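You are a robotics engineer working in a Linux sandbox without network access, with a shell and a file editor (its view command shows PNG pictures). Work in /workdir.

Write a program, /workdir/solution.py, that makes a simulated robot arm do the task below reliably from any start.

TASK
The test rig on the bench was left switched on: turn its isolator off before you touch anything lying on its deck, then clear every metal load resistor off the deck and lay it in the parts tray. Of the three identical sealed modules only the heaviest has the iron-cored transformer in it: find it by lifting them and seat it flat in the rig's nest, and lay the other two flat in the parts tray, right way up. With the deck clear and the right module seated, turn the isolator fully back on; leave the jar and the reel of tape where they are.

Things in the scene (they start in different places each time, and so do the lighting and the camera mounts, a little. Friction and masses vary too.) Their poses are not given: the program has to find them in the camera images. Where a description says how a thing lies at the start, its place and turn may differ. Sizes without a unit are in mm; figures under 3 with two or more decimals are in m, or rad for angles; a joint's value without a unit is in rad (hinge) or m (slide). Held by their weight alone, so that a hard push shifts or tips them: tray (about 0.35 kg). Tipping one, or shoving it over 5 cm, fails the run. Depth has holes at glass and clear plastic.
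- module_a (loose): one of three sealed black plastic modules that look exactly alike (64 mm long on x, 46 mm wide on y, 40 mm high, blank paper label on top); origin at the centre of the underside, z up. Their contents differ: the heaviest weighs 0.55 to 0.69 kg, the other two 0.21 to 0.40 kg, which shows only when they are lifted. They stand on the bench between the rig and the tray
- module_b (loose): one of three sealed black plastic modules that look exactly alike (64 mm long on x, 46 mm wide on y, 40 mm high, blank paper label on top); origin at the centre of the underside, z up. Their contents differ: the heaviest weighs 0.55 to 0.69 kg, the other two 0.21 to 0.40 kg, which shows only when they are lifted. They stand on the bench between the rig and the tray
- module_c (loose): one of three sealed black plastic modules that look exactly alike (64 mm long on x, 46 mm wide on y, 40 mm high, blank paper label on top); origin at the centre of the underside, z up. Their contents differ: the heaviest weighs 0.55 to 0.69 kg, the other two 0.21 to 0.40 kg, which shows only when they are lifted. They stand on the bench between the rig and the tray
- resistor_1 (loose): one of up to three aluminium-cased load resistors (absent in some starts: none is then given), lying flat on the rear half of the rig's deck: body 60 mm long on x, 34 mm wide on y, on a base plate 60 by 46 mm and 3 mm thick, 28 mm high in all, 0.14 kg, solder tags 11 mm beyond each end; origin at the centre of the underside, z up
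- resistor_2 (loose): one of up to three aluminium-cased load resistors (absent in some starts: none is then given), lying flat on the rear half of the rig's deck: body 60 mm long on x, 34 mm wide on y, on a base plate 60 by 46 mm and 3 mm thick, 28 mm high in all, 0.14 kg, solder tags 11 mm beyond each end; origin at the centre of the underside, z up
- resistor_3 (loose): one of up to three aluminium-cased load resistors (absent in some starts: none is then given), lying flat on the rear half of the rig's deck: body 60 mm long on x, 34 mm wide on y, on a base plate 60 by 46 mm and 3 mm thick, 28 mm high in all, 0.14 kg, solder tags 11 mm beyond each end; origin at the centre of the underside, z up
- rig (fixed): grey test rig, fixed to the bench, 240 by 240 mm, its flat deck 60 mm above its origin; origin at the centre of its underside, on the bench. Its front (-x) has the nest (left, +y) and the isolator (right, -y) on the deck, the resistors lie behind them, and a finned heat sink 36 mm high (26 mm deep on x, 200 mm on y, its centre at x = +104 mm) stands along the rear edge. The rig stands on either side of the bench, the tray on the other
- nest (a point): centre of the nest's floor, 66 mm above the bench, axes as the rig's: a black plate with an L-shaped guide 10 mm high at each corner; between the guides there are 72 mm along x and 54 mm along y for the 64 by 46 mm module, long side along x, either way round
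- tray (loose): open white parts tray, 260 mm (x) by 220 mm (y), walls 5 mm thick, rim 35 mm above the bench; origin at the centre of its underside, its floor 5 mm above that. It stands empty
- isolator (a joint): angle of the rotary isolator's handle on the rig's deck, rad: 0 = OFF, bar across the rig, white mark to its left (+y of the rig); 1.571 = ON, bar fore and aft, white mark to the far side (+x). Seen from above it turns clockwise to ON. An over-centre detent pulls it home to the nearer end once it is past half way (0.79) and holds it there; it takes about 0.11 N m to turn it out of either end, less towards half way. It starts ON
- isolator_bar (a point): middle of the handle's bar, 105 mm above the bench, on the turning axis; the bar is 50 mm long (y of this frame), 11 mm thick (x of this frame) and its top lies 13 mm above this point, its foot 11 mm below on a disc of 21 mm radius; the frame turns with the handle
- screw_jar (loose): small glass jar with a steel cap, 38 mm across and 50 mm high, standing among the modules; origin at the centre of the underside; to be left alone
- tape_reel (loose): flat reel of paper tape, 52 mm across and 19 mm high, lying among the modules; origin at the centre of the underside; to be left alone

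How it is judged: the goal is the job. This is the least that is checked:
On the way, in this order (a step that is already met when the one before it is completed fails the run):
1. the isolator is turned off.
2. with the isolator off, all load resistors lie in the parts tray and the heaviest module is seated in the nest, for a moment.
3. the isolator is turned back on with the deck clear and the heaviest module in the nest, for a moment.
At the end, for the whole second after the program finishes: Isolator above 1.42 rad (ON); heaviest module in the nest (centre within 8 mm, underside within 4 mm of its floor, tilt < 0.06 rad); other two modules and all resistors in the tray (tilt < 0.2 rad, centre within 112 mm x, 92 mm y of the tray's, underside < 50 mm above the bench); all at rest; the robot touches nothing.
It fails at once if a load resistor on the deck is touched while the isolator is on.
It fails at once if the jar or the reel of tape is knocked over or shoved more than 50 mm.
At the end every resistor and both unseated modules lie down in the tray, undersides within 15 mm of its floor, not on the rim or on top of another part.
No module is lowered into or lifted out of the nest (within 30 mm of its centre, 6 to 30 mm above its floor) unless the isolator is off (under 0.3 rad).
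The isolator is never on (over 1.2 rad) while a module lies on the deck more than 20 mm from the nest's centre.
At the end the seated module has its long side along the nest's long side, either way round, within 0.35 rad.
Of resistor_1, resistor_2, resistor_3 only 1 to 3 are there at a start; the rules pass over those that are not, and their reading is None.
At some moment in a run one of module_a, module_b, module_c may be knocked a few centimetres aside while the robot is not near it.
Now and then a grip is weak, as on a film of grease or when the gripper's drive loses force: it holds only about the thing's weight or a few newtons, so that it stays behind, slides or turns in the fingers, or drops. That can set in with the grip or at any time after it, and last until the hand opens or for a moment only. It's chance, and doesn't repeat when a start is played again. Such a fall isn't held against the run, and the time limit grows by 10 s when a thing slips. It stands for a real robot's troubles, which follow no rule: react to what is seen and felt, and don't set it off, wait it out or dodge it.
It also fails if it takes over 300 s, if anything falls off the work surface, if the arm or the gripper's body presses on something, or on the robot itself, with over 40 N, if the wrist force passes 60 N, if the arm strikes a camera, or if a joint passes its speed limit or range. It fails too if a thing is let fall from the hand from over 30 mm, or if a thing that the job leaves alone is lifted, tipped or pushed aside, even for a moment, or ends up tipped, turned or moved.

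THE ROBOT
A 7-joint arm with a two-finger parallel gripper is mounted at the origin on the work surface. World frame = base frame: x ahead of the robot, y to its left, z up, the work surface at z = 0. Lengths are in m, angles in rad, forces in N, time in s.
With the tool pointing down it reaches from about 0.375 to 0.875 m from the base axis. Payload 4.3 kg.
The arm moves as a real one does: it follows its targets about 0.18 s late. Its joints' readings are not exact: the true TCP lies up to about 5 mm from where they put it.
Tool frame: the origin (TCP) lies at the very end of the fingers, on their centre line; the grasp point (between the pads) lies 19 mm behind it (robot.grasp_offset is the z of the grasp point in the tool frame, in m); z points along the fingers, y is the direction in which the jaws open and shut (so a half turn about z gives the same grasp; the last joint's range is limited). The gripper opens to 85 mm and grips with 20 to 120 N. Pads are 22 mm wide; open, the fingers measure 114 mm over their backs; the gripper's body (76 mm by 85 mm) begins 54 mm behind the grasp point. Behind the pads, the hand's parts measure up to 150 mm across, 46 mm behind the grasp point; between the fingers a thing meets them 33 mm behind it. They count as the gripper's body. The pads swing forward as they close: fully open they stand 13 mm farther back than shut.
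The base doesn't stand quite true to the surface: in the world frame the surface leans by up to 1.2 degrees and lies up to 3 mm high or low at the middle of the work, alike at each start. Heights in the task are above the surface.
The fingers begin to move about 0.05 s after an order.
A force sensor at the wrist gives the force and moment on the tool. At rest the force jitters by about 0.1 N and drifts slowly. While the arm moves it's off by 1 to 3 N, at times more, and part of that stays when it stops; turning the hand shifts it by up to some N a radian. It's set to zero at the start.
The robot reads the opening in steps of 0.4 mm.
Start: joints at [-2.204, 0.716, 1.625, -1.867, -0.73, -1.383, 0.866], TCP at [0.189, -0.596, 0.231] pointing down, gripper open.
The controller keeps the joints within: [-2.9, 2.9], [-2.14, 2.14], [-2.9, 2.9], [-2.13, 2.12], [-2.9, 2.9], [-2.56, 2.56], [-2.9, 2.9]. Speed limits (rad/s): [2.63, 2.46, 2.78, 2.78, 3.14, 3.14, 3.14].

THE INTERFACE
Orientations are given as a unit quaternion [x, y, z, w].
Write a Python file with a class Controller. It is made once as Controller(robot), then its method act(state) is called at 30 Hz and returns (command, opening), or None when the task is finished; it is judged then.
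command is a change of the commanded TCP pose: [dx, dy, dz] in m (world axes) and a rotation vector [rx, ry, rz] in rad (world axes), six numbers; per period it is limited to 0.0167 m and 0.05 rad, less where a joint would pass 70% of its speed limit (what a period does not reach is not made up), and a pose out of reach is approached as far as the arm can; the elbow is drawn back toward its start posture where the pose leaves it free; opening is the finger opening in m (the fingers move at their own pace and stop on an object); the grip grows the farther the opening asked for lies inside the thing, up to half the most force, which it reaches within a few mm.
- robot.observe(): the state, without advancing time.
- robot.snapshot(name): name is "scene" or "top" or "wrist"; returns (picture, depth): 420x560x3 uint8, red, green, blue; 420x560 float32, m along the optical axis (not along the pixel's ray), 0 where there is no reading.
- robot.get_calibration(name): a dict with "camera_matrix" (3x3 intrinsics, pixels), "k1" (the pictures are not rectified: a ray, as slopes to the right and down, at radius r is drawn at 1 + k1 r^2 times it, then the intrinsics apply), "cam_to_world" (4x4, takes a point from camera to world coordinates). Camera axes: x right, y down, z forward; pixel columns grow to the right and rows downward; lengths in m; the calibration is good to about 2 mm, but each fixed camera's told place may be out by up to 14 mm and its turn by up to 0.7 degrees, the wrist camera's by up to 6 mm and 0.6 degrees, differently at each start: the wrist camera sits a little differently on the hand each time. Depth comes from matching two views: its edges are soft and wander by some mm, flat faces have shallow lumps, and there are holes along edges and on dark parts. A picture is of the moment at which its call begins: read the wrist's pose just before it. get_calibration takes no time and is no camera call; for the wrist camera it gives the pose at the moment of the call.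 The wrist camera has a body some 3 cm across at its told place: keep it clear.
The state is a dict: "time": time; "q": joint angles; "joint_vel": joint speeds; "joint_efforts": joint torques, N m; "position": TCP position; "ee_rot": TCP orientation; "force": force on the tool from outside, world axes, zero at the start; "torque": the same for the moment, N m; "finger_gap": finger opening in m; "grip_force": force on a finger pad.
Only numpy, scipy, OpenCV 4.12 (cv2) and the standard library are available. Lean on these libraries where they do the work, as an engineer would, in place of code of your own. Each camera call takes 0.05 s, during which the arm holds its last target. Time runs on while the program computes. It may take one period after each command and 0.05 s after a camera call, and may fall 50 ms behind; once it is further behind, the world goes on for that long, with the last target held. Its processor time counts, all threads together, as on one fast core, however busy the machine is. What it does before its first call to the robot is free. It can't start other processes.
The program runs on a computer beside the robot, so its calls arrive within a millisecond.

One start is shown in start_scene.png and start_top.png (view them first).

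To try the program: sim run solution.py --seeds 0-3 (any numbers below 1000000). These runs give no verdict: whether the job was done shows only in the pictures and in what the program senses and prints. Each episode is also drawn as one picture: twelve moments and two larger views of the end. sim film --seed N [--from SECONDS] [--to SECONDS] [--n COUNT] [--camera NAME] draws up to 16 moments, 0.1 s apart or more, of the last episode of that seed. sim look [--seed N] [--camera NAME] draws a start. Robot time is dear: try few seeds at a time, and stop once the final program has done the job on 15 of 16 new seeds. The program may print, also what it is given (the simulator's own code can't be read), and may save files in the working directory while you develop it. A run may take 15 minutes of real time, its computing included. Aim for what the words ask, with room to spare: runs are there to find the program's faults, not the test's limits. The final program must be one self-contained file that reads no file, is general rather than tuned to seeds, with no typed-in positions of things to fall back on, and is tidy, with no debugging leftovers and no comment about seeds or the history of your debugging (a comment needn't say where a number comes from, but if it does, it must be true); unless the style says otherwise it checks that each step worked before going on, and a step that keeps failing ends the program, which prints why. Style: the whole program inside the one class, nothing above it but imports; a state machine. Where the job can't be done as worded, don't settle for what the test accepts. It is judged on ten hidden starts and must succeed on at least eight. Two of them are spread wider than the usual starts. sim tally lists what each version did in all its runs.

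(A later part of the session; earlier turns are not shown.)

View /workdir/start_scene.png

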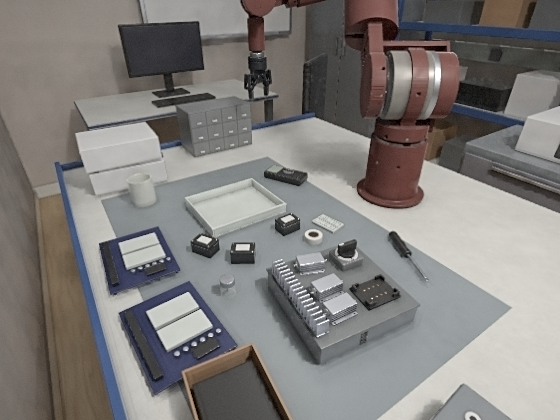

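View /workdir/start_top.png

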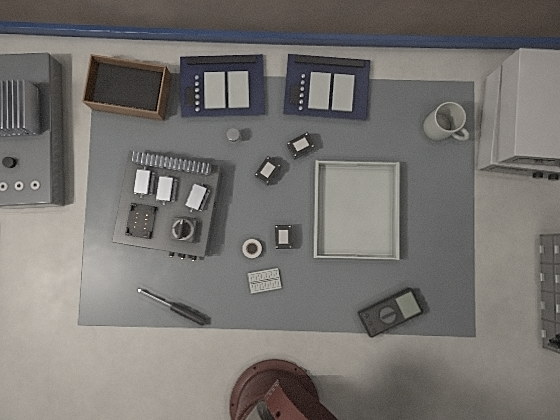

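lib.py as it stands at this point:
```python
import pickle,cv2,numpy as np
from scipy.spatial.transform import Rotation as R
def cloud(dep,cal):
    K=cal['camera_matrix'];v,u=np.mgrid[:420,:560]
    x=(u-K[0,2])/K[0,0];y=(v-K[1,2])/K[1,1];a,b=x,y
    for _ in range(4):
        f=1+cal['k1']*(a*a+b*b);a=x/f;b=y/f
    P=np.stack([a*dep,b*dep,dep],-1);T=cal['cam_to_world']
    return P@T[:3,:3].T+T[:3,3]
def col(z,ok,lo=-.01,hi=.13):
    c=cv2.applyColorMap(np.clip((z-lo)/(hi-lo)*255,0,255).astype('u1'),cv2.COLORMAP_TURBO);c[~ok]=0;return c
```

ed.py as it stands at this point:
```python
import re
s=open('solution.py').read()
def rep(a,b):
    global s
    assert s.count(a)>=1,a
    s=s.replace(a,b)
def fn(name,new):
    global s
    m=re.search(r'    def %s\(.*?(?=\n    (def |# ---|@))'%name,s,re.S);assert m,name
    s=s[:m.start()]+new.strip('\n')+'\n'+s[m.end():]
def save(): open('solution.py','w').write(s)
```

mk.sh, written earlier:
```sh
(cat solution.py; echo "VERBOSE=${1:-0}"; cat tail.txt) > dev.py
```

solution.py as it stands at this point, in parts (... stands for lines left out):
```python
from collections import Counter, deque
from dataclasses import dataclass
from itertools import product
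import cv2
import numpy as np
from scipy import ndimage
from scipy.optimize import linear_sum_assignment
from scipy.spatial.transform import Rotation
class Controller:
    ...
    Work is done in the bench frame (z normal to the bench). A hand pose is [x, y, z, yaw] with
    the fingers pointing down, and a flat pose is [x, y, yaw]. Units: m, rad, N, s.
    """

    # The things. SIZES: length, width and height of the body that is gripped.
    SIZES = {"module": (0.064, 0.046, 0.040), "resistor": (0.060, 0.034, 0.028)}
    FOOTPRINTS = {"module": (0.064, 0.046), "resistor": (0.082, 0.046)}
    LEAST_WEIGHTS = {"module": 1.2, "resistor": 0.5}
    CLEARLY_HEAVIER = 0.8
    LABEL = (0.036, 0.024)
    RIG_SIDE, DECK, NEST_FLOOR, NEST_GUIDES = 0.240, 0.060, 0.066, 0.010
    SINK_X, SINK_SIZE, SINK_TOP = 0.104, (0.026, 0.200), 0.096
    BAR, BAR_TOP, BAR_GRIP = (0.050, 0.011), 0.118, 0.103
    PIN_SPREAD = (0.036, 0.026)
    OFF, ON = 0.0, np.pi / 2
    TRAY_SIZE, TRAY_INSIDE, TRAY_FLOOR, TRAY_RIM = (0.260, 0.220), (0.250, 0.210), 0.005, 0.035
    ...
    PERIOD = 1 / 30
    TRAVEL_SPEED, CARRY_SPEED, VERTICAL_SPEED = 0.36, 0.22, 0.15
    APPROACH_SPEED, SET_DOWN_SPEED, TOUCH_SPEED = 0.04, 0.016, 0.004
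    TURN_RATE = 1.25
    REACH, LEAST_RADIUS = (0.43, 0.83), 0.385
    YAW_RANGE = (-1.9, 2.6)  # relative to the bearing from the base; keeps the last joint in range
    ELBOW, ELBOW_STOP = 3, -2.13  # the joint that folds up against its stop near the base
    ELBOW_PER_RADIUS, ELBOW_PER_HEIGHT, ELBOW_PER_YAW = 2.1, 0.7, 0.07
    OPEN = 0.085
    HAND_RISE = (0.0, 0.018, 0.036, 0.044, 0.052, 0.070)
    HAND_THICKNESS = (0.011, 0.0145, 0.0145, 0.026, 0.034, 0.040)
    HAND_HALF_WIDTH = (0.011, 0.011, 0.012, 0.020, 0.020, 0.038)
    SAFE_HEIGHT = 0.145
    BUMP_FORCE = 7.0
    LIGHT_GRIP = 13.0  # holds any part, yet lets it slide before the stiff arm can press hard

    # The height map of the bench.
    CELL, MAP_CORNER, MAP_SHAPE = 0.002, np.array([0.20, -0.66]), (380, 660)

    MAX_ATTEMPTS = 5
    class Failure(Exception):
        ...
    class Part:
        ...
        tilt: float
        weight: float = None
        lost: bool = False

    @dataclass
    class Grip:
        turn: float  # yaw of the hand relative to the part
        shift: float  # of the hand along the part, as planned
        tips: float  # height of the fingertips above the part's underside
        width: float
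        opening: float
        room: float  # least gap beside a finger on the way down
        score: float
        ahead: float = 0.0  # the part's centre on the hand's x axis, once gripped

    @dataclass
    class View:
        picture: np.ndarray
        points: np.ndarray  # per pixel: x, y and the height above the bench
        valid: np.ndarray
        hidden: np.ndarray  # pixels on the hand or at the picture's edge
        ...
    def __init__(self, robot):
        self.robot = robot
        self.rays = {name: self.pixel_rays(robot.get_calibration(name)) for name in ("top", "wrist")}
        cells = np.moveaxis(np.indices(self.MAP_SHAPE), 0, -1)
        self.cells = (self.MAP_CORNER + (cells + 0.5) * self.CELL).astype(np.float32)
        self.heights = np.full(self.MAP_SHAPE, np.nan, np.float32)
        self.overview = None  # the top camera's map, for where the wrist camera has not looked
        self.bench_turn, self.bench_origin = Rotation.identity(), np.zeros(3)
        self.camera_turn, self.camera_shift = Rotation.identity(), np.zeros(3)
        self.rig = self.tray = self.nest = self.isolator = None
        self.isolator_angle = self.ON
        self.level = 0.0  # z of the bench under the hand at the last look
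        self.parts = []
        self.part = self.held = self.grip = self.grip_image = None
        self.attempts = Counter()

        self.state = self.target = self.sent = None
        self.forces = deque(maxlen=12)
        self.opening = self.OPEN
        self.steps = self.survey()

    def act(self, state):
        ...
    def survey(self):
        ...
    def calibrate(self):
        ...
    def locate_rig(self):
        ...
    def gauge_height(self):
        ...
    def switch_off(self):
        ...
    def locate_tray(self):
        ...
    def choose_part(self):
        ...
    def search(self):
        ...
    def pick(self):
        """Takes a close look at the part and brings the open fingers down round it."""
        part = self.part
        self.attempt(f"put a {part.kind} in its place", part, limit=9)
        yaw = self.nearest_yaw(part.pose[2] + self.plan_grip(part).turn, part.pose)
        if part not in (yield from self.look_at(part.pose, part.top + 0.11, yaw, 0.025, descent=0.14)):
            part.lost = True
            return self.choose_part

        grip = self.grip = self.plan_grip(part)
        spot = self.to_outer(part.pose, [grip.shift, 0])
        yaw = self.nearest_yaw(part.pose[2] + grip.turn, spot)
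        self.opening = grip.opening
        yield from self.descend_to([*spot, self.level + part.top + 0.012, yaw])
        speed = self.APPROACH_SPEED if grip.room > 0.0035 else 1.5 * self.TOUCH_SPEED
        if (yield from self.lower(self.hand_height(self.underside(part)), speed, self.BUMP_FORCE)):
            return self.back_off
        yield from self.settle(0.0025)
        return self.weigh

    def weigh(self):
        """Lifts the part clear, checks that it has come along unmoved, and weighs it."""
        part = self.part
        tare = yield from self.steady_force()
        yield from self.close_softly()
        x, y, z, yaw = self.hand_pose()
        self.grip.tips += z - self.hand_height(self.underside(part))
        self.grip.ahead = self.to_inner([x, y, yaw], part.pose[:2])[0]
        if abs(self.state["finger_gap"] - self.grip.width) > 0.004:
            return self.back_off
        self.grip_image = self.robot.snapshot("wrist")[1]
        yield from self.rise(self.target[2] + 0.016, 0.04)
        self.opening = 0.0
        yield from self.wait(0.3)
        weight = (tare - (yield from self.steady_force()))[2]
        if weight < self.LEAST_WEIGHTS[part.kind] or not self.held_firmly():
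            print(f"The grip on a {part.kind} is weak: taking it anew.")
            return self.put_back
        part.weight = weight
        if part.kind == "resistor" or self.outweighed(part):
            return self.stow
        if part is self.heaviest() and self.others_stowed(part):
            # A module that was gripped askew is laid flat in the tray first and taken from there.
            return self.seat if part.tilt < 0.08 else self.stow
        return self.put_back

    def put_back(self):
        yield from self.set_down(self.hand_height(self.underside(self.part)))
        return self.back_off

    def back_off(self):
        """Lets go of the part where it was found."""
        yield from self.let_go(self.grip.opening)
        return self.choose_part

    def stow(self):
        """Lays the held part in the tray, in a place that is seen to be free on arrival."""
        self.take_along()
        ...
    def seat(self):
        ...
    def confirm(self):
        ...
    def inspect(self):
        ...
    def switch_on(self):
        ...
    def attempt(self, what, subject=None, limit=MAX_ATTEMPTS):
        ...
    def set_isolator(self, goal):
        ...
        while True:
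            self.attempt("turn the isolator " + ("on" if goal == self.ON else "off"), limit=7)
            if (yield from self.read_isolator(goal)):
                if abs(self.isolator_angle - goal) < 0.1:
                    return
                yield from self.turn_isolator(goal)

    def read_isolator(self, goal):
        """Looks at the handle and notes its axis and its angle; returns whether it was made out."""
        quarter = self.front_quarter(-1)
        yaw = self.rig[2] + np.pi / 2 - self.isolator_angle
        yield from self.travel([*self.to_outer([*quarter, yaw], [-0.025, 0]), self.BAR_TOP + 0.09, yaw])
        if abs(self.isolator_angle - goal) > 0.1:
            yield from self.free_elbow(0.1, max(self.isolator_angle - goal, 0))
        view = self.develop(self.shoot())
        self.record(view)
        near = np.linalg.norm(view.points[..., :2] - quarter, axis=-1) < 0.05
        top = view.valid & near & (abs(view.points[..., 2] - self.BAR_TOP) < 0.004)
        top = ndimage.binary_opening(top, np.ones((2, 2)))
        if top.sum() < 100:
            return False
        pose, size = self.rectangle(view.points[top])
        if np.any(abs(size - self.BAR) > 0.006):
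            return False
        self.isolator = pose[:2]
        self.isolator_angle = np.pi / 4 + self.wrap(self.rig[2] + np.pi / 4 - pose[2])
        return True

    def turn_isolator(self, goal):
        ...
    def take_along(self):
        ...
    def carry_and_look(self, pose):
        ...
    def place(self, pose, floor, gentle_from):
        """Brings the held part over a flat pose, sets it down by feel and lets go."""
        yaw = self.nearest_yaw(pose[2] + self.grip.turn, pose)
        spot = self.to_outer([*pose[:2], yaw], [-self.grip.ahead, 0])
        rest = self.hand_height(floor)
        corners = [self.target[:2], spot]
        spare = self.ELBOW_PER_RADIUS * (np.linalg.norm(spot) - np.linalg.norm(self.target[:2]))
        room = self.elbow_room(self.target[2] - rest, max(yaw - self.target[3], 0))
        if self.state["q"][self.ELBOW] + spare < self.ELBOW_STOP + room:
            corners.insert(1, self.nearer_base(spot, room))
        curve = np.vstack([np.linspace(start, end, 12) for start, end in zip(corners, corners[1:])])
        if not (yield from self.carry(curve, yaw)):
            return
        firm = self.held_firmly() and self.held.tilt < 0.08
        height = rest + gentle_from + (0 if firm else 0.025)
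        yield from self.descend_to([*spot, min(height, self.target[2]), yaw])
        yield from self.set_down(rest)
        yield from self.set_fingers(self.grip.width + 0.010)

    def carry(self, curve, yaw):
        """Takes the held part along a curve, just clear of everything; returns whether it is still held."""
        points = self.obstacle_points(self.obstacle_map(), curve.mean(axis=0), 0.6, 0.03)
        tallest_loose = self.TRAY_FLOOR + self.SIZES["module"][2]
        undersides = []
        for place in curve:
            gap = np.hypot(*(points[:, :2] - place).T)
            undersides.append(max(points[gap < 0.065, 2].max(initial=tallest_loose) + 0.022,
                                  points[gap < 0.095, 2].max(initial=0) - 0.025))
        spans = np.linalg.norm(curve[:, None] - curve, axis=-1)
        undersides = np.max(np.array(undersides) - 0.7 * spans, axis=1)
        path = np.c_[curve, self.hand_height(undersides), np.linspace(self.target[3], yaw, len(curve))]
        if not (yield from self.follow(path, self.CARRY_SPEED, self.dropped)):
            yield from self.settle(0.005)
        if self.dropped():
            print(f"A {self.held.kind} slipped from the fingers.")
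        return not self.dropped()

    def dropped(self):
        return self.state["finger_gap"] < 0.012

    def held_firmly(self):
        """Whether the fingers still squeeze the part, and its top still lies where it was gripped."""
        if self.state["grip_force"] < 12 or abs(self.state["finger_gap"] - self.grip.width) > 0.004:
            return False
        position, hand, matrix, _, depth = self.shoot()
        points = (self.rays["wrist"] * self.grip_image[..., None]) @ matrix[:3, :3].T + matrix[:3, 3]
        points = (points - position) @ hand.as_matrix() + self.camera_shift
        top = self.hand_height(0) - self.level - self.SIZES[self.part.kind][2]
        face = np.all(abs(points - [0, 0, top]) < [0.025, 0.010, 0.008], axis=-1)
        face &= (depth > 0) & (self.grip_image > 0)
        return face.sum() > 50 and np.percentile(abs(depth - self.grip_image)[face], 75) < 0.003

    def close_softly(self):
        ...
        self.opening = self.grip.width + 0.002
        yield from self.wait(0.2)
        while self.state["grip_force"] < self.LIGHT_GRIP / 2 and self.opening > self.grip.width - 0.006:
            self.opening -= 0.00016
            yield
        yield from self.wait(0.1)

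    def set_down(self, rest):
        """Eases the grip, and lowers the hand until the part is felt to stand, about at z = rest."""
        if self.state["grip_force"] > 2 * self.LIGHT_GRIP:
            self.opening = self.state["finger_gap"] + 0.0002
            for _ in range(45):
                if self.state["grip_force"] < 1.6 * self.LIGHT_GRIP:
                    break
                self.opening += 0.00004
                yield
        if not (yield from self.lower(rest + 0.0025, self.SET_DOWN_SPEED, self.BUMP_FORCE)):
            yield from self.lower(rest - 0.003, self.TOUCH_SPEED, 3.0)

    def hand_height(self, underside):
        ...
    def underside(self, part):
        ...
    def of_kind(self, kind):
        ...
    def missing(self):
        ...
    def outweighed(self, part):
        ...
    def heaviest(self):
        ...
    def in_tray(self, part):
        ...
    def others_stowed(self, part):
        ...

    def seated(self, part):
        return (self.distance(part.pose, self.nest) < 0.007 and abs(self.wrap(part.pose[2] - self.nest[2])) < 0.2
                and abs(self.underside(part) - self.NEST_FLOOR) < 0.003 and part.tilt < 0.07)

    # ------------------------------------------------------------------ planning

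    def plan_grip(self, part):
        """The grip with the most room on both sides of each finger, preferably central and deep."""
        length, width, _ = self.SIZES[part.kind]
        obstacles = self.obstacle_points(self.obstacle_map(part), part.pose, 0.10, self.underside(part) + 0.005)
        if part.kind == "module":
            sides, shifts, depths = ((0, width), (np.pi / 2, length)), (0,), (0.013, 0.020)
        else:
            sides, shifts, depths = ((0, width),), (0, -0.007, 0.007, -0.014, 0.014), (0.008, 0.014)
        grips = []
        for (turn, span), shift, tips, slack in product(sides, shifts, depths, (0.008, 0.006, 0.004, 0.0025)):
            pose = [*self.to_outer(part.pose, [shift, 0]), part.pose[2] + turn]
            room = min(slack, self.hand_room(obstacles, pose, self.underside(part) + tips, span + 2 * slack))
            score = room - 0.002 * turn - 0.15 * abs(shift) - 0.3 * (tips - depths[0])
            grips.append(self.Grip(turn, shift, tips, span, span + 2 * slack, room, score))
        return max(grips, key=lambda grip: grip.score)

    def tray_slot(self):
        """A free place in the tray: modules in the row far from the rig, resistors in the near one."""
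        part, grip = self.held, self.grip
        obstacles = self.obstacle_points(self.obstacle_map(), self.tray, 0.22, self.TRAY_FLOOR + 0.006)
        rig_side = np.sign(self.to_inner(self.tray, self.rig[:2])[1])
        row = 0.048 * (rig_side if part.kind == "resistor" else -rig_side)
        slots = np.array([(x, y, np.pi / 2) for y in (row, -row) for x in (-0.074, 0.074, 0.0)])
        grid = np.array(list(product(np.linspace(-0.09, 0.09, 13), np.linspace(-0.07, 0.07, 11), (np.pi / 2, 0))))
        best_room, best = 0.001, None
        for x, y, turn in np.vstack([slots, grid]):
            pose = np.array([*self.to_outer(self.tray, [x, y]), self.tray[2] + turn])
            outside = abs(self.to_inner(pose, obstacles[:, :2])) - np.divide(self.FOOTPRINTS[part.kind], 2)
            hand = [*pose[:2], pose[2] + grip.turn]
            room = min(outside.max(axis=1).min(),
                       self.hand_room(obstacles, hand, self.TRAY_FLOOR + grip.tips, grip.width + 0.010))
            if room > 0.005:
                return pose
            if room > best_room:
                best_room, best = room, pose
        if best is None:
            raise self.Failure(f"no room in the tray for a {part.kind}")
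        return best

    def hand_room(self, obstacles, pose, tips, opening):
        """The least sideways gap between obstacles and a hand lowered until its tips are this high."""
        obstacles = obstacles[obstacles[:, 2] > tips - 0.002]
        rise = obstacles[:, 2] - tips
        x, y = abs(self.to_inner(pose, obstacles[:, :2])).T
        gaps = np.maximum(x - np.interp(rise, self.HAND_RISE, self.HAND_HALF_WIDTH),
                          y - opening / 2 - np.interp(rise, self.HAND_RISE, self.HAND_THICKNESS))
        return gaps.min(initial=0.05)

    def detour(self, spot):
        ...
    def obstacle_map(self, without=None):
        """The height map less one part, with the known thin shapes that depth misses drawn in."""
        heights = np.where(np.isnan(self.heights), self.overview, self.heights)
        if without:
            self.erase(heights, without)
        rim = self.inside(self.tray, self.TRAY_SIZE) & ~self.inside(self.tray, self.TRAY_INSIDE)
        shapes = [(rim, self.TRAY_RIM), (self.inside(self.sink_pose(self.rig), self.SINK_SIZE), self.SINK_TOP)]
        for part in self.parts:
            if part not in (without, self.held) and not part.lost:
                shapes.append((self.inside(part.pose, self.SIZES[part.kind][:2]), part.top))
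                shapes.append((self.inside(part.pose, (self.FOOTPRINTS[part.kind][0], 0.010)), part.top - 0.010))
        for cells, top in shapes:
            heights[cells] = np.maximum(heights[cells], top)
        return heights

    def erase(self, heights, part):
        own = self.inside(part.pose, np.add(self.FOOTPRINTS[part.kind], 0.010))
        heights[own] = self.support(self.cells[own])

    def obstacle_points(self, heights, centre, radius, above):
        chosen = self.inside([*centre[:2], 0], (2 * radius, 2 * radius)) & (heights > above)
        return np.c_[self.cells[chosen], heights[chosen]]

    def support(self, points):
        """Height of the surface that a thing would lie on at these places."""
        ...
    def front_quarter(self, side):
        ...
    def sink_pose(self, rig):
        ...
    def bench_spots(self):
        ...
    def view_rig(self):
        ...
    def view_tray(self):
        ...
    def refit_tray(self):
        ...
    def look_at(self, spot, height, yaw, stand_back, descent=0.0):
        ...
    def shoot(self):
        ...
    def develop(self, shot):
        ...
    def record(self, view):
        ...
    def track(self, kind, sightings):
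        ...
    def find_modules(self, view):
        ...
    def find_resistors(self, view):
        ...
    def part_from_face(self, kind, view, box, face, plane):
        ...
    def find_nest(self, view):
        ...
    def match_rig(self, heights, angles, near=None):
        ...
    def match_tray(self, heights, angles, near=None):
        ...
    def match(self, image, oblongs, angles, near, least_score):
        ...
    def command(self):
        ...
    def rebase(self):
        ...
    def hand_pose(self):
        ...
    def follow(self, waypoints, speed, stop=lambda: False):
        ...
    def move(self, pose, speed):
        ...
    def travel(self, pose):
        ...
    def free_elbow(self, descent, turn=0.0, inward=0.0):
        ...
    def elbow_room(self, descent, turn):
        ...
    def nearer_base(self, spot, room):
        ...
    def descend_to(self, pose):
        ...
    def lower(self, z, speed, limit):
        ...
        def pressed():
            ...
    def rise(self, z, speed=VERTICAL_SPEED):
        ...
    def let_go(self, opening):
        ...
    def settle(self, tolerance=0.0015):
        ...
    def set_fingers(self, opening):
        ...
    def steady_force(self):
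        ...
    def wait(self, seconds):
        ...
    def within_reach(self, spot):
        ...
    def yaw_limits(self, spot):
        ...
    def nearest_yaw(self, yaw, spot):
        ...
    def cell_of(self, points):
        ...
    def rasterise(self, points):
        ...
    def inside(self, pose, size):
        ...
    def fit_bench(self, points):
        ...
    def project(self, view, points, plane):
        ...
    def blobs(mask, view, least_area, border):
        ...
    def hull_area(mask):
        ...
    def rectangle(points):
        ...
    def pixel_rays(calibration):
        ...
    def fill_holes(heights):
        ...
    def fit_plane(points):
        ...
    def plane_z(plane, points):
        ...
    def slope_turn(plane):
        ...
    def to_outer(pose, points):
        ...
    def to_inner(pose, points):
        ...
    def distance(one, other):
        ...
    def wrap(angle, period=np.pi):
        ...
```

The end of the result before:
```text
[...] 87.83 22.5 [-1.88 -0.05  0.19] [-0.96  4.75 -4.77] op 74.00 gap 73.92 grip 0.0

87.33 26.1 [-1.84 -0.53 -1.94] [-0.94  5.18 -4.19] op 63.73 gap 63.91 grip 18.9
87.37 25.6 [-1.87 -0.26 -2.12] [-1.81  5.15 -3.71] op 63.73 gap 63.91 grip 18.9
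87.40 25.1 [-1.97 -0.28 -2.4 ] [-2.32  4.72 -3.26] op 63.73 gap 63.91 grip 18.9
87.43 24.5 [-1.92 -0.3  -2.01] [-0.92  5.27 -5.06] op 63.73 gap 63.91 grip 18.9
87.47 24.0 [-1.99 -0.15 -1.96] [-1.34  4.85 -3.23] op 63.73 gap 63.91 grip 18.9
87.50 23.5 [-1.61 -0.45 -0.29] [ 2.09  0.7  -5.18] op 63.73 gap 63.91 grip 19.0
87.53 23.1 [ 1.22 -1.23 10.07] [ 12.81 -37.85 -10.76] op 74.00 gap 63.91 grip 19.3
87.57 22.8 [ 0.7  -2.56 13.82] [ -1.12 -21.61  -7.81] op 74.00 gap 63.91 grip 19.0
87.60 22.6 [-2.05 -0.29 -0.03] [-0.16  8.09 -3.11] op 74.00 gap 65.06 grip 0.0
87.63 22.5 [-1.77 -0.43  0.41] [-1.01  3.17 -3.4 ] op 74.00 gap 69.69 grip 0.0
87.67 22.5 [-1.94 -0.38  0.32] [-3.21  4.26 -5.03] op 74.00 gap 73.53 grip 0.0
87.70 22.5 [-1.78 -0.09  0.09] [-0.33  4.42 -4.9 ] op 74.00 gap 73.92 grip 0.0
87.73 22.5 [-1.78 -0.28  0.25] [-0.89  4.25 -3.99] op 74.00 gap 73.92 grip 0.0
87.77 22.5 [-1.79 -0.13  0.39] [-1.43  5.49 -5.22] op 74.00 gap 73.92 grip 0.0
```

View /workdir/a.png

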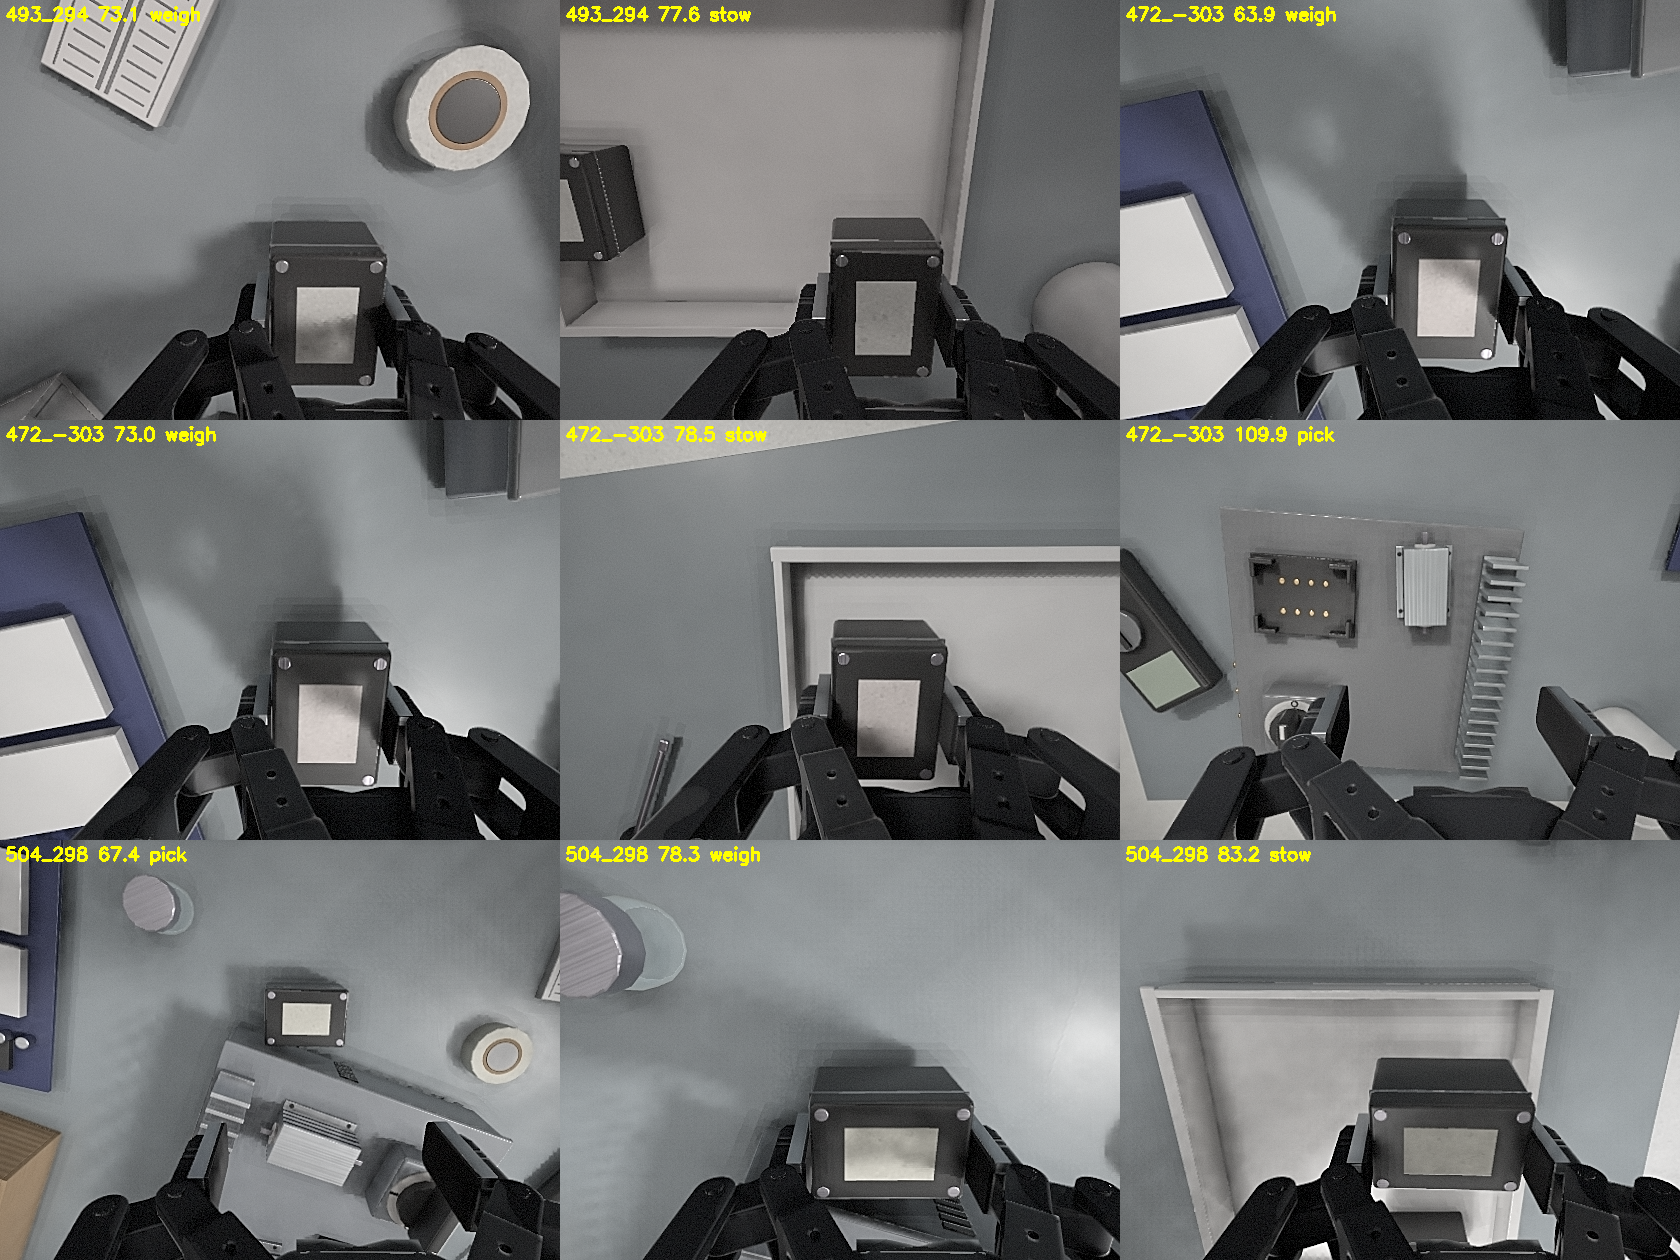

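```bash
cd /workdir; python3 - <<'E'
from lib import *
log,sh=pickle.load(open('data/probe0.pkl','rb'))
o=[]
for k in (15,16,18):
    n,st,cal,im,dep=sh[k];Re=R.from_quat(st['ee_rot']).as_matrix();T=cal['cam_to_world'];K=cal['camera_matrix']
    Rc=Re.T@T[:3,:3];e=Re.T@(T[:3,3]-st['position'])+[-.0011,-.0014,.0012];Rc=R.from_rotvec([-.0052,.0024,0]).as_matrix()@Rc
    z,y=np.mgrid[-.07:.005:.0001,-.05:.01:.0001]
    P=(np.stack([z*0+.011,y,z],-1)-e)@Rc;a=P[...,:2]/P[...,2:];a=a*(1+cal['k1']*(a**2).sum(-1,keepdims=True));uv=(a*K[0,0]+K[:2,2]).astype('f4')
    I=cv2.remap(((im/255.)**.5*255).astype('u1'),uv[...,0],uv[...,1],cv2.INTER_CUBIC);I[::100,::4]=(0,0,255);I[::4,::100]=(0,0,255);o.append(I)
cv2.imwrite('a.png',np.hstack(o))
E
```

View /workdir/a.png

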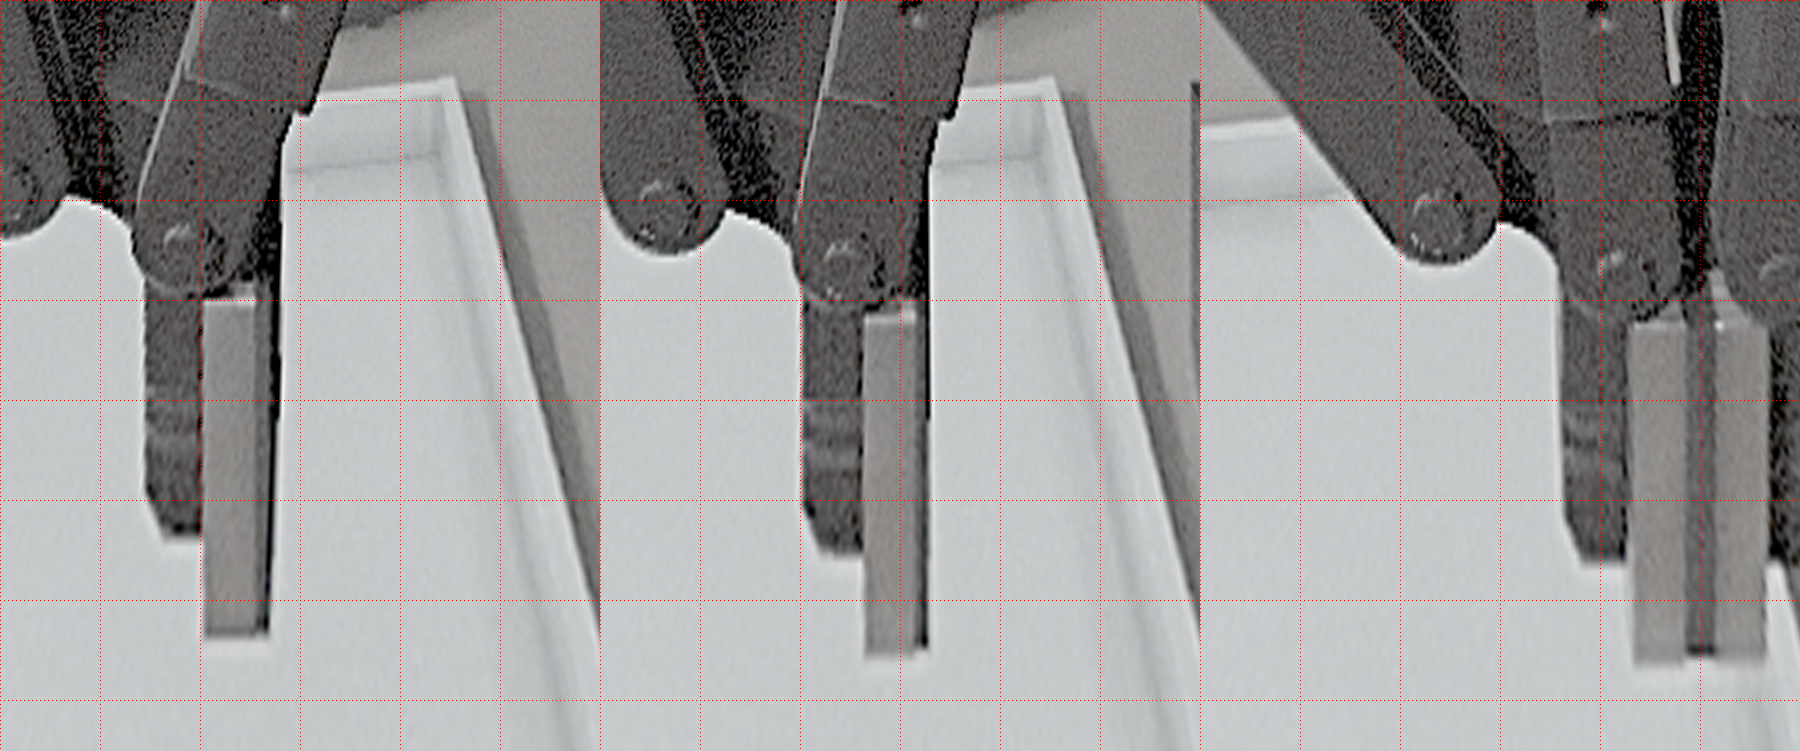

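```bash
cd /workdir; python3 - <<'E'
from lib import *
log,sh=pickle.load(open('data/probe0.pkl','rb'))
o=[]
for k in (10,11,5):
    n,st,cal,im,dep=sh[k];K=cal['camera_matrix'];T=np.linalg.inv(cal['cam_to_world'])
    c=np.array([.5286,-.2348,.062]);u=np.array([np.cos(.08),np.sin(.08),0]);v=np.array([-u[1],u[0],0])
    z,x=np.mgrid[.04:-.005:-.0001,-.055:.055:.0002]
    P=c+x[...,None]*u+z[...,None]*[0,0,1];P=P@T[:3,:3].T+T[:3,3];a=P[...,:2]/P[...,2:];a=a*(1+cal['k1']*(a**2).sum(-1,keepdims=True));uv=(a*K[0,0]+K[:2,2]).astype('f4')
    I=cv2.remap(im,uv[...,0],uv[...,1],cv2.INTER_CUBIC);I[::100,::4]=(0,0,255)
    Q=(cloud(dep,cal)[dep>0]-c)@np.c_[u,v,[0,0,1]];Q=Q[(abs(Q[:,1])<.004)&(abs(Q[:,0])<.054)]
    J=np.zeros_like(I);J[np.clip((400-Q[:,2]*1e4).astype(int),0,449),(Q[:,0]*5e3+275).astype(int)]=255;J=cv2.dilate(J,None);J[::100,::4]=(0,0,255)
    o.append(np.vstack([I,J]))
cv2.imwrite('a.png',np.hstack(o))
E
```

View /workdir/a.png

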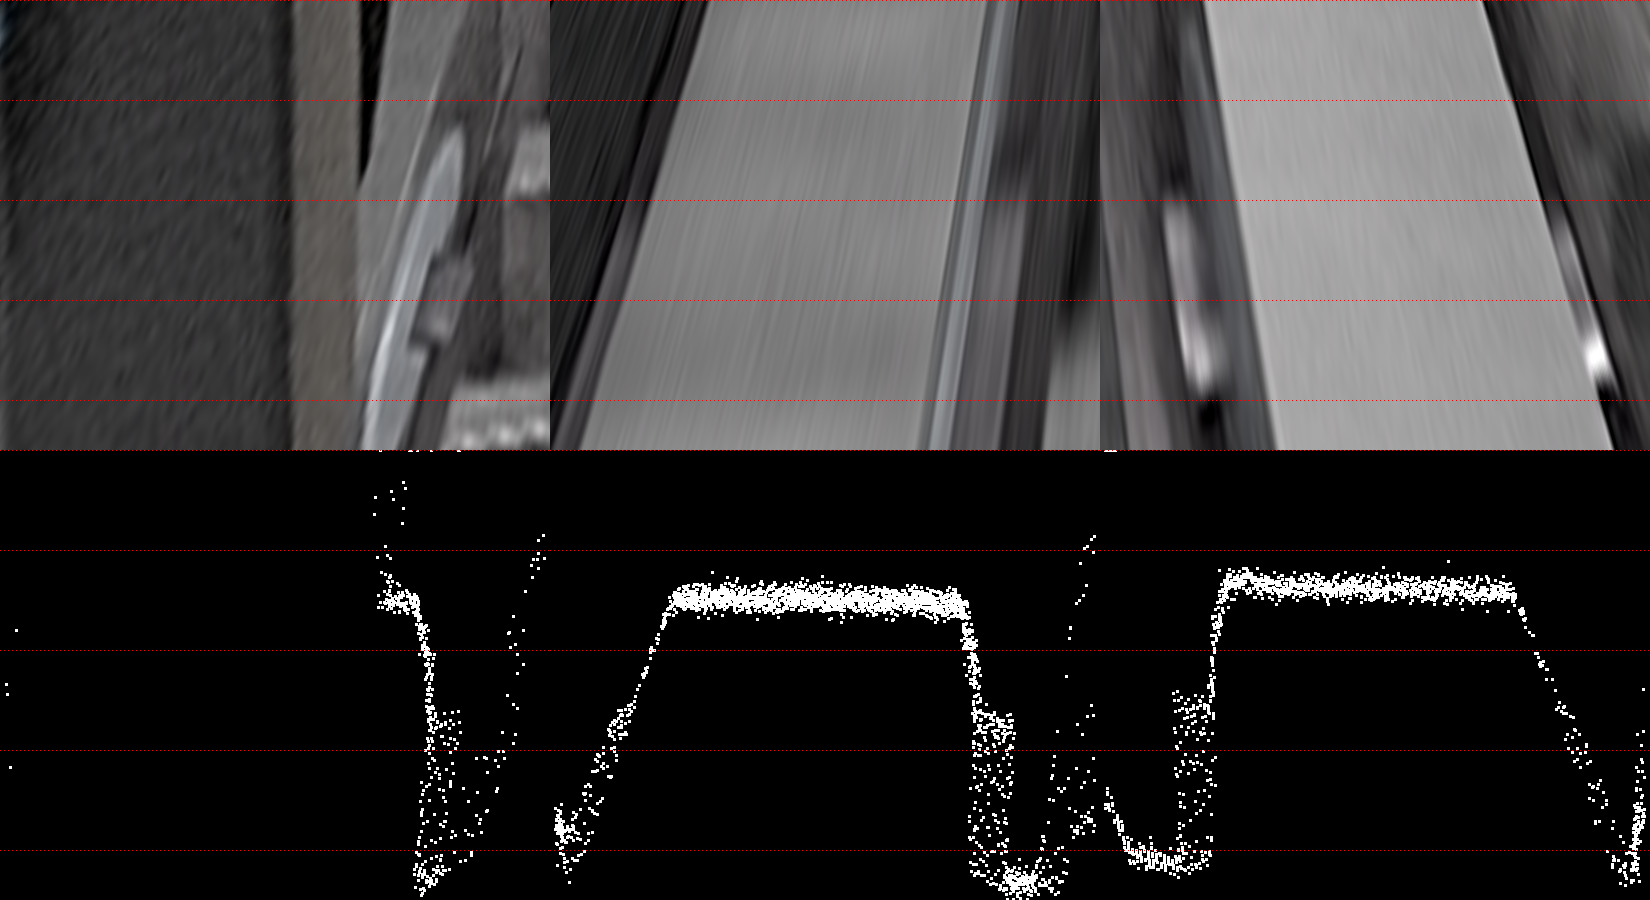

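```bash
cd /workdir; python3 - <<'E'
from ed import *
rep("""    HAND_RISE = (0.0, 0.018, 0.036, 0.044, 0.052, 0.070)
    HAND_THICKNESS = (0.011, 0.0145, 0.0145, 0.026, 0.034, 0.040)
    HAND_HALF_WIDTH = (0.011, 0.011, 0.012, 0.020, 0.020, 0.038)
""","""    HAND_RISE = (0.007, 0.010, 0.033, 0.040, 0.062, 0.070)
    HAND_THICKNESS = (0.0075, 0.0145, 0.0145, 0.034, 0.040, 0.040)
    HAND_HALF_WIDTH = (0.011, 0.011, 0.011, 0.020, 0.020, 0.038)
""")
rep("""    LEAST_WEIGHTS =""","""    # Ways to grip: the hand's turn from the part, the width spanned, the fingertips' height.
    GRIPS = {"module": ((0, 0.046, 0.013), (0, 0.046, 0.021), (np.pi / 2, 0.064, 0.013), (np.pi / 2, 0.064, 0.021)),
             "resistor": ((0, 0.034, 0.008), (0, 0.034, 0.014), (np.pi / 2, 0.063, 0.019))}
    LEAST_WEIGHTS =""")
rep("""        shift: float  # of the hand along the part, as planned
""","""        ahead: float  # the part's centre on the hand's x axis
""")
rep("""        ahead: float = 0.0  # the part's centre on the hand's x axis, once gripped
""","""        top: float = None  # the part's top on the hand's z axis, as seen when gripped
""")
rep("self.part = self.held = self.grip = self.grip_image = None","self.part = self.held = self.grip = None")
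fn('plan_grip','''
    def plan_grip(self, part):
        """The grip with the most room on both sides of each finger, preferably central and deep."""
        obstacles = self.obstacles_round(part)
        ways = self.GRIPS[part.kind]
        grips = []
        for (turn, width, tips), ahead, slack in product(ways, (0, -0.007, 0.007, -0.014, 0.014),
                                                         (0.008, 0.006, 0.004, 0.0025)):
            yaw, opening = part.pose[2] + turn, width + 2 * slack
            pose = [*self.to_outer([*part.pose[:2], yaw], [-ahead, 0]), yaw]
            room = min(slack, self.hand_room(obstacles, pose, self.underside(part) + tips, opening))
            score = room - 0.002 * turn - 0.15 * abs(ahead) - 0.25 * (tips - ways[0][2])
            grips.append(self.Grip(turn, ahead, tips, width, opening, room, score))
        return max(grips, key=lambda grip: grip.score)

    def sidestep(self, part):
        """A small shift that takes a gripped part and the hand away from whatever they could rub on."""
        obstacles = self.obstacles_round(part)
        x, y, _, yaw = self.target

        def room(shift):
            moved = obstacles - [*shift, 0]
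            return min(0.008, self.part_room(moved, part.kind, part.pose),
                       self.hand_room(moved, [x, y, yaw], self.underside(part) + self.grip.tips, self.grip.width))

        shifts = [size * np.array([np.cos(angle), np.sin(angle)])
                  for size, angle in product((0, 0.004, 0.008), np.arange(12) * np.pi / 6)]
        return max(shifts, key=lambda shift: room(shift) - 0.3 * np.linalg.norm(shift))
''')
rep("""            outside = abs(self.to_inner(pose, obstacles[:, :2])) - np.divide(self.FOOTPRINTS[part.kind], 2)
""","")
rep("outside.max(axis=1).min(),","self.part_room(obstacles, part.kind, pose),")
rep("""    def hand_room(""","""    def part_room(self, obstacles, kind, pose):
        \"\"\"The least sideways gap between obstacles and a part at a flat pose.\"\"\"
        outside = abs(self.to_inner(pose, obstacles[:, :2])) - np.divide(self.FOOTPRINTS[kind], 2)
        return outside.max(axis=1).min(initial=0.05)

    def hand_room(""")
rep("""    def obstacle_points(""","""    def obstacles_round(self, part):
        return self.obstacle_points(self.obstacle_map(part), part.pose, 0.11, self.underside(part) + 0.0055)

    def obstacle_points(""")
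rep("""        shapes = [(rim, self.TRAY_RIM), (self.inside(self.sink_pose(self.rig), self.SINK_SIZE), self.SINK_TOP)]
""","""        shapes = [(rim, self.TRAY_RIM), (self.inside(self.rig, (self.RIG_SIDE, self.RIG_SIDE)), self.DECK),
                  (self.inside(self.sink_pose(self.rig), self.SINK_SIZE), self.SINK_TOP)]
""")
rep("part.top - 0.010))","part.top - 0.012))")
rep("""        spot = self.to_outer(part.pose, [grip.shift, 0])
""","""        spot = self.to_outer([*part.pose[:2], part.pose[2] + grip.turn], [-grip.ahead, 0])
""")
fn('weigh','''
    def weigh(self):
        """Grips the part, lifts it clear, checks that it has come along unmoved, and weighs it."""
        part, grip = self.part, self.grip
        tare = yield from self.steady_force()
        yield from self.close_softly()
        if abs(self.state["finger_gap"] - grip.width) > 0.005:
            return self.back_off
        x, y, z, yaw = self.hand_pose()
        grip.width = self.state["finger_gap"]
        grip.tips += z - self.hand_height(self.underside(part))
        grip.ahead = self.to_inner([x, y, yaw], part.pose[:2])[0]
        grip.top = self.top_in_hand()[0]

        shift = self.sidestep(part)
        yield from self.follow(self.target + np.array([[*shift, 0.005, 0], [*shift, 0.016, 0]]), self.APPROACH_SPEED)
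        self.opening = 0.0
        yield from self.wait(0.3)
        load = tare - (yield from self.steady_force())
        slid = not abs(self.top_in_hand()[0] - grip.top) < 0.0025
        weak = self.state["grip_force"] < 2 * self.LIGHT_GRIP or load[2] < self.LEAST_WEIGHTS[part.kind]
        if slid or weak or np.linalg.norm(load[:2]) > 3:
            print(f"A {part.kind} does not hang firm and free in the fingers: taking it anew.")
            return self.put_back

        part.weight = load[2]
        if part.kind == "resistor" or self.outweighed(part):
            return self.stow
        if part is self.heaviest() and self.others_stowed(part):
            # A module that was gripped askew is laid flat in the tray first and taken from there.
            return self.seat if part.tilt < 0.08 else self.stow
        return self.put_back
''')
fn('put_back','''
    def put_back(self):
        if not self.dropped():
            yield from self.set_down(self.hand_height(self.underside(self.part)), self.sag())
        return self.back_off
''')
rep("""        firm = self.held_firmly() and self.held.tilt < 0.08
        height = rest + gentle_from + (0 if firm else 0.025)
        yield from self.descend_to([*spot, min(height, self.target[2]), yaw])
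        yield from self.set_down(rest)
""","""        sag = self.sag()
        yield from self.descend_to([*spot, min(rest + sag + gentle_from, self.target[2]), yaw])
        yield from self.set_down(rest, sag)
""")
fn('held_firmly','''
    def top_in_hand(self):
        """The gripped part's top on the hand's z axis, and how far its tilt lowers a corner; NaN if unseen."""
        length, width, height = self.SIZES[self.part.kind]
        half = np.array([width, length] if self.grip.turn else [length, width]) / 2
        points, valid, _ = self.points_in_hand(self.shoot())
        points = points[valid] - [self.grip.ahead, 0, self.hand_height(0) - self.level - height]
        points = points[np.all(abs(points - [0, 0, 0.008]) < [half[0] - 0.008, 0.010, 0.020], axis=1)]
        for band in (0.004, 0.002):
            if len(points) < 300:
                return np.nan, np.nan
            plane = self.fit_plane(points)
            points = points[abs(points[:, 2] - self.plane_z(plane, points)) < band]
        return plane[2], max(abs(plane[:2]) @ half - 0.001, 0)

    def sag(self):
        """How much lower than expected the gripped part hangs; a generous guess if it is not made out."""
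        top, corner = self.top_in_hand()
        return max(np.nan_to_num(top - self.grip.top + corner, nan=0.022), 0)
''')
rep("def set_down(self, rest):","def set_down(self, rest, sag):")
rep("until the part is felt to stand, about at z = rest.","until the part is felt to stand, at z = rest or up to sag higher.")
rep("""        if not (yield from self.lower(rest + 0.0025, self.SET_DOWN_SPEED, self.BUMP_FORCE)):
""","""        if not (yield from self.lower(min(rest + sag + 0.0025, self.target[2]), self.SET_DOWN_SPEED, self.BUMP_FORCE)):
""")
fn('develop','''
    def points_in_hand(self, shot):
        """A wrist shot's points in the hand's frame, where they are valid, and the camera's place."""
        position, hand, matrix, _, depth = shot
        known = (depth > 0).astype(np.float32)
        share = cv2.blur(known, (5, 5))
        depth = np.where(known, depth, cv2.blur(depth, (5, 5)) / np.maximum(share, 0.01))
        camera = self.camera_turn * hand.inv() * Rotation.from_matrix(matrix[:3, :3])
        eye = hand.inv().apply(matrix[:3, 3] - position) + self.camera_shift
        return (self.rays["wrist"] * depth[..., None]) @ camera.as_matrix().T + eye, share > 0.3, eye

    def develop(self, shot):
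        """Turns a wrist shot into points over the bench, leaving out the hand and what it holds."""
        position, hand, _, picture, _ = shot
        points, valid, eye = self.points_in_hand(shot)
        hidden = valid & (points[..., 2] < (0.025 if self.held else 0.012))
        hidden[[0, -1]] = hidden[:, [0, -1]] = True
        hidden = cv2.dilate(hidden.astype(np.uint8), np.ones((13, 13), np.uint8)) > 0
        valid &= ~hidden

        turn = (self.bench_turn.inv() * hand).as_matrix()
        origin = self.bench_turn.inv().apply(position - self.bench_origin)
        points, eye = points @ turn.T + origin, turn @ eye + origin
        sample = points[valid][::11]
        sample[:, 2] -= self.support(sample)
        plane = self.fit_bench(sample)
        points[..., 2] -= self.plane_z(plane, points)
        eye[2] -= self.plane_z(plane, eye)
        return self.View(picture, points, valid, hidden, eye, plane)
''')
rep("""        if not (yield from self.follow(path, self.CARRY_SPEED, self.dropped)):
""","""        if path[0, 2] > self.target[2] + 0.03:
            yield from self.rise(path[0, 2] - 0.015, 0.1)
        if not (yield from self.follow(path, self.CARRY_SPEED, self.dropped)):
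""")
save()
t=open('tail.txt').read()
a=t.index("    def held_firmly");b=t.index("    def read_isolator")
t=t[:a]+'''    def top_in_hand(s):
        r=super().top_in_hand()
        odd=not(abs(r[0]-(r[0] if s.grip.top is None else s.grip.top))<.0015 and r[1]<.001)
        s.say('   hand %.1f %.1f'%(r[0]*1e3,r[1]*1e3),'grip %.0f'%s.state['grip_force'],'NOT FIRM'*int(odd))
        return r
    def sidestep(s,p):
        r=super().sidestep(p)
        if r.any(): s.say('   sidestep',r)
        return r
'''+t[b:]
t=t.replace("s.grip.shift","s.grip.ahead").replace("'FIRM',","'FIRM','sidestep',").replace("and 'weigh' not in t: print(t)","or ('sc ' in t and ('sc -' in t or 'sc 0.000' in t or 'sc 0.001' in t or 'sc 0.002' in t)) or any('(pk %d'%k in t and t[t.index('(pk')+6]==')' for k in range(35,99)): print(t)")
open('tail.txt','w').write(t)
E
rm data/run_* data/shots_*; sh mk.sh 0; time sim run dev.py --seeds 4-7
```

```text
seed 4: ran (193.17 s, 1.28 s of it while the program computed)
  peaks (forces smoothed over 0.04 s; joint_speed as a share of its limit): {'wrist_N': 20.15, 'joint_speed': 0.72}
  printed:
    uid 4200574
    Done at 192 s. Module weights in N: 4.2, 2.5, 5.8
    key 524_307 cam [-1.4069 -1.0004 -6.2472] [-0.0044  0.0026 -0.    ] bench [0.0037 0.0192 0.    ] rig [ 0.525   0.307  -0.1181] tray [ 0.499  -0.303  -0.0873]
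       resistor tray [-72.3  47.8] yaw 1.57 under 4.8 tilt 0.034 1.49 
       resistor tray [75.6 49.2] yaw -1.55 under 4.3 tilt 0.018 1.63 
       resistor tray [ 2.3 48.2] yaw -1.55 under 4.5 tilt 0.017 1.49 
       module tray [ 76.4 -50. ] yaw 1.53 under 4.7 tilt 0.007 4.17 
       module tray [-73.7 -47.7] yaw 1.52 under 4.6 tilt 0.006 2.47 
       module nest [0.5 1. ] yaw -0.00 under 66.0 tilt 0.006 5.83 
    98.3    sidestep [-0.002   0.0035]
    140.6    sidestep [-0.002   0.0035]
seed 5: ran (157.59 s, 0.91 s of it while the program computed)
  peaks (forces smoothed over 0.04 s; joint_speed as a share of its limit): {'wrist_N': 19.96, 'joint_speed': 0.72}
  printed:
    uid 4316372
    Done at 156 s. Module weights in N: 5.9, 3.6, 2.6
    key 472_-303 cam [-4.7365 -1.8624 -1.876 ] [ 0.0004 -0.0004  0.    ] bench [0.0021 0.0113 0.    ] rig [ 0.473  -0.303  -0.0677] tray [ 0.567   0.355  -0.1396]
       module nest [ 1.2 -1.5] yaw 0.01 under 65.4 tilt 0.009 5.94 
       resistor tray [-74.4 -48.7] yaw -1.57 under 4.0 tilt 0.036 1.48 
       module tray [73.4 47.5] yaw -1.54 under 4.7 tilt 0.017 3.6 
       module tray [-75.   48.6] yaw -1.56 under 4.7 tilt 0.010 2.56 
    38.2    sidestep [0.004 0.   ]
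    103.7 weigh (pk 3) 1 resistor [ 0.5379 -0.2313 -1.5473] 0.0873 0.02 None [1.6 0.000 0.019 0.079 sc 0.0021]
    105.5    sidestep [-0.0035  0.002 ]
seed 6: ran (175.61 s, 1.02 s of it while the program computed)
  peaks (forces smoothed over 0.04 s; joint_speed as a share of its limit): {'wrist_N': 22.14, 'joint_speed': 0.73}
  printed:
    uid 4551084
    A resistor does not hang firm and free in the fingers: taking it anew.
    Done at 174 s. Module weights in N: 2.3, 5.7, 3.7
    key 504_298 cam [-0.6634 -2.7818  3.3742] [-0.0057  0.0029 -0.    ] bench [0.0047 0.0191 0.    ] rig [ 0.505   0.299  -0.0326] tray [ 0.523  -0.311  -0.0436]
       module tray [-88.   43.5] yaw -1.55 under 4.7 tilt 0.002 2.33 
       resistor tray [ 2.9 48.2] yaw -1.54 under 4.3 tilt 0.024 1.51 
       resistor tray [76.3 48.8] yaw -1.54 under 4.6 tilt 0.008 1.51 
       module nest [-0.7 -0.1] yaw 0.02 under 65.9 tilt 0.002 5.75 
       module tray [-72.9 -46.2] yaw -1.53 under 4.7 tilt 0.022 3.73 
    40.0    sidestep [0.002  0.0035]
    51.6    sidestep [0.002  0.0035]
    68.3 weigh (pk 3) 0 module [0.5716 0.1425 0.2739] 0.0396 0.00 None [1.6 0.014 0.013 0.080 sc 0.0028]
    69.5    sidestep [-0.    -0.008]
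    109.7    sidestep [-0.0035  0.002 ]
seed 7: ran (158.77 s, 0.87 s of it while the program computed)
  peaks (forces smoothed over 0.04 s; joint_speed as a share of its limit): {'wrist_N': 19.13, 'joint_speed': 0.73}
  printed:
    uid 4127360
    Done at 157 s. Module weights in N: 2.7, 3.6, 5.5
    key 499_-279 cam [-1.2068  1.1548  0.3197] [ 0.0008  0.006  -0.    ] bench [0.002  0.0112 0.    ] rig [ 0.499  -0.279  -0.0726] tray [0.437  0.429  0.1047]
       module tray [-75.4  49.2] yaw 1.52 under 5.1 tilt 0.015 2.73 
       resistor tray [-73.5 -49.7] yaw -1.51 under 4.7 tilt 0.019 1.49 
       module tray [73.2 48.9] yaw -1.56 under 4.9 tilt 0.009 3.63 
       module nest [-1.4 -0.8] yaw 0.00 under 65.7 tilt 0.002 5.53 
    30.6 search (pk 4)
    108.2    sidestep [-0.002   0.0035]
seed 4 drawn, picture: /workdir/pics/film_25_4.png
seed 5 drawn, picture: /workdir/pics/film_25_5.png
seed 6 drawn, picture: /workdir/pics/film_25_6.png
seed 7 drawn, picture: /workdir/pics/film_25_7.png
4 run

real	3m19.765s
user	0m0.048s
sys	0m0.000s
```

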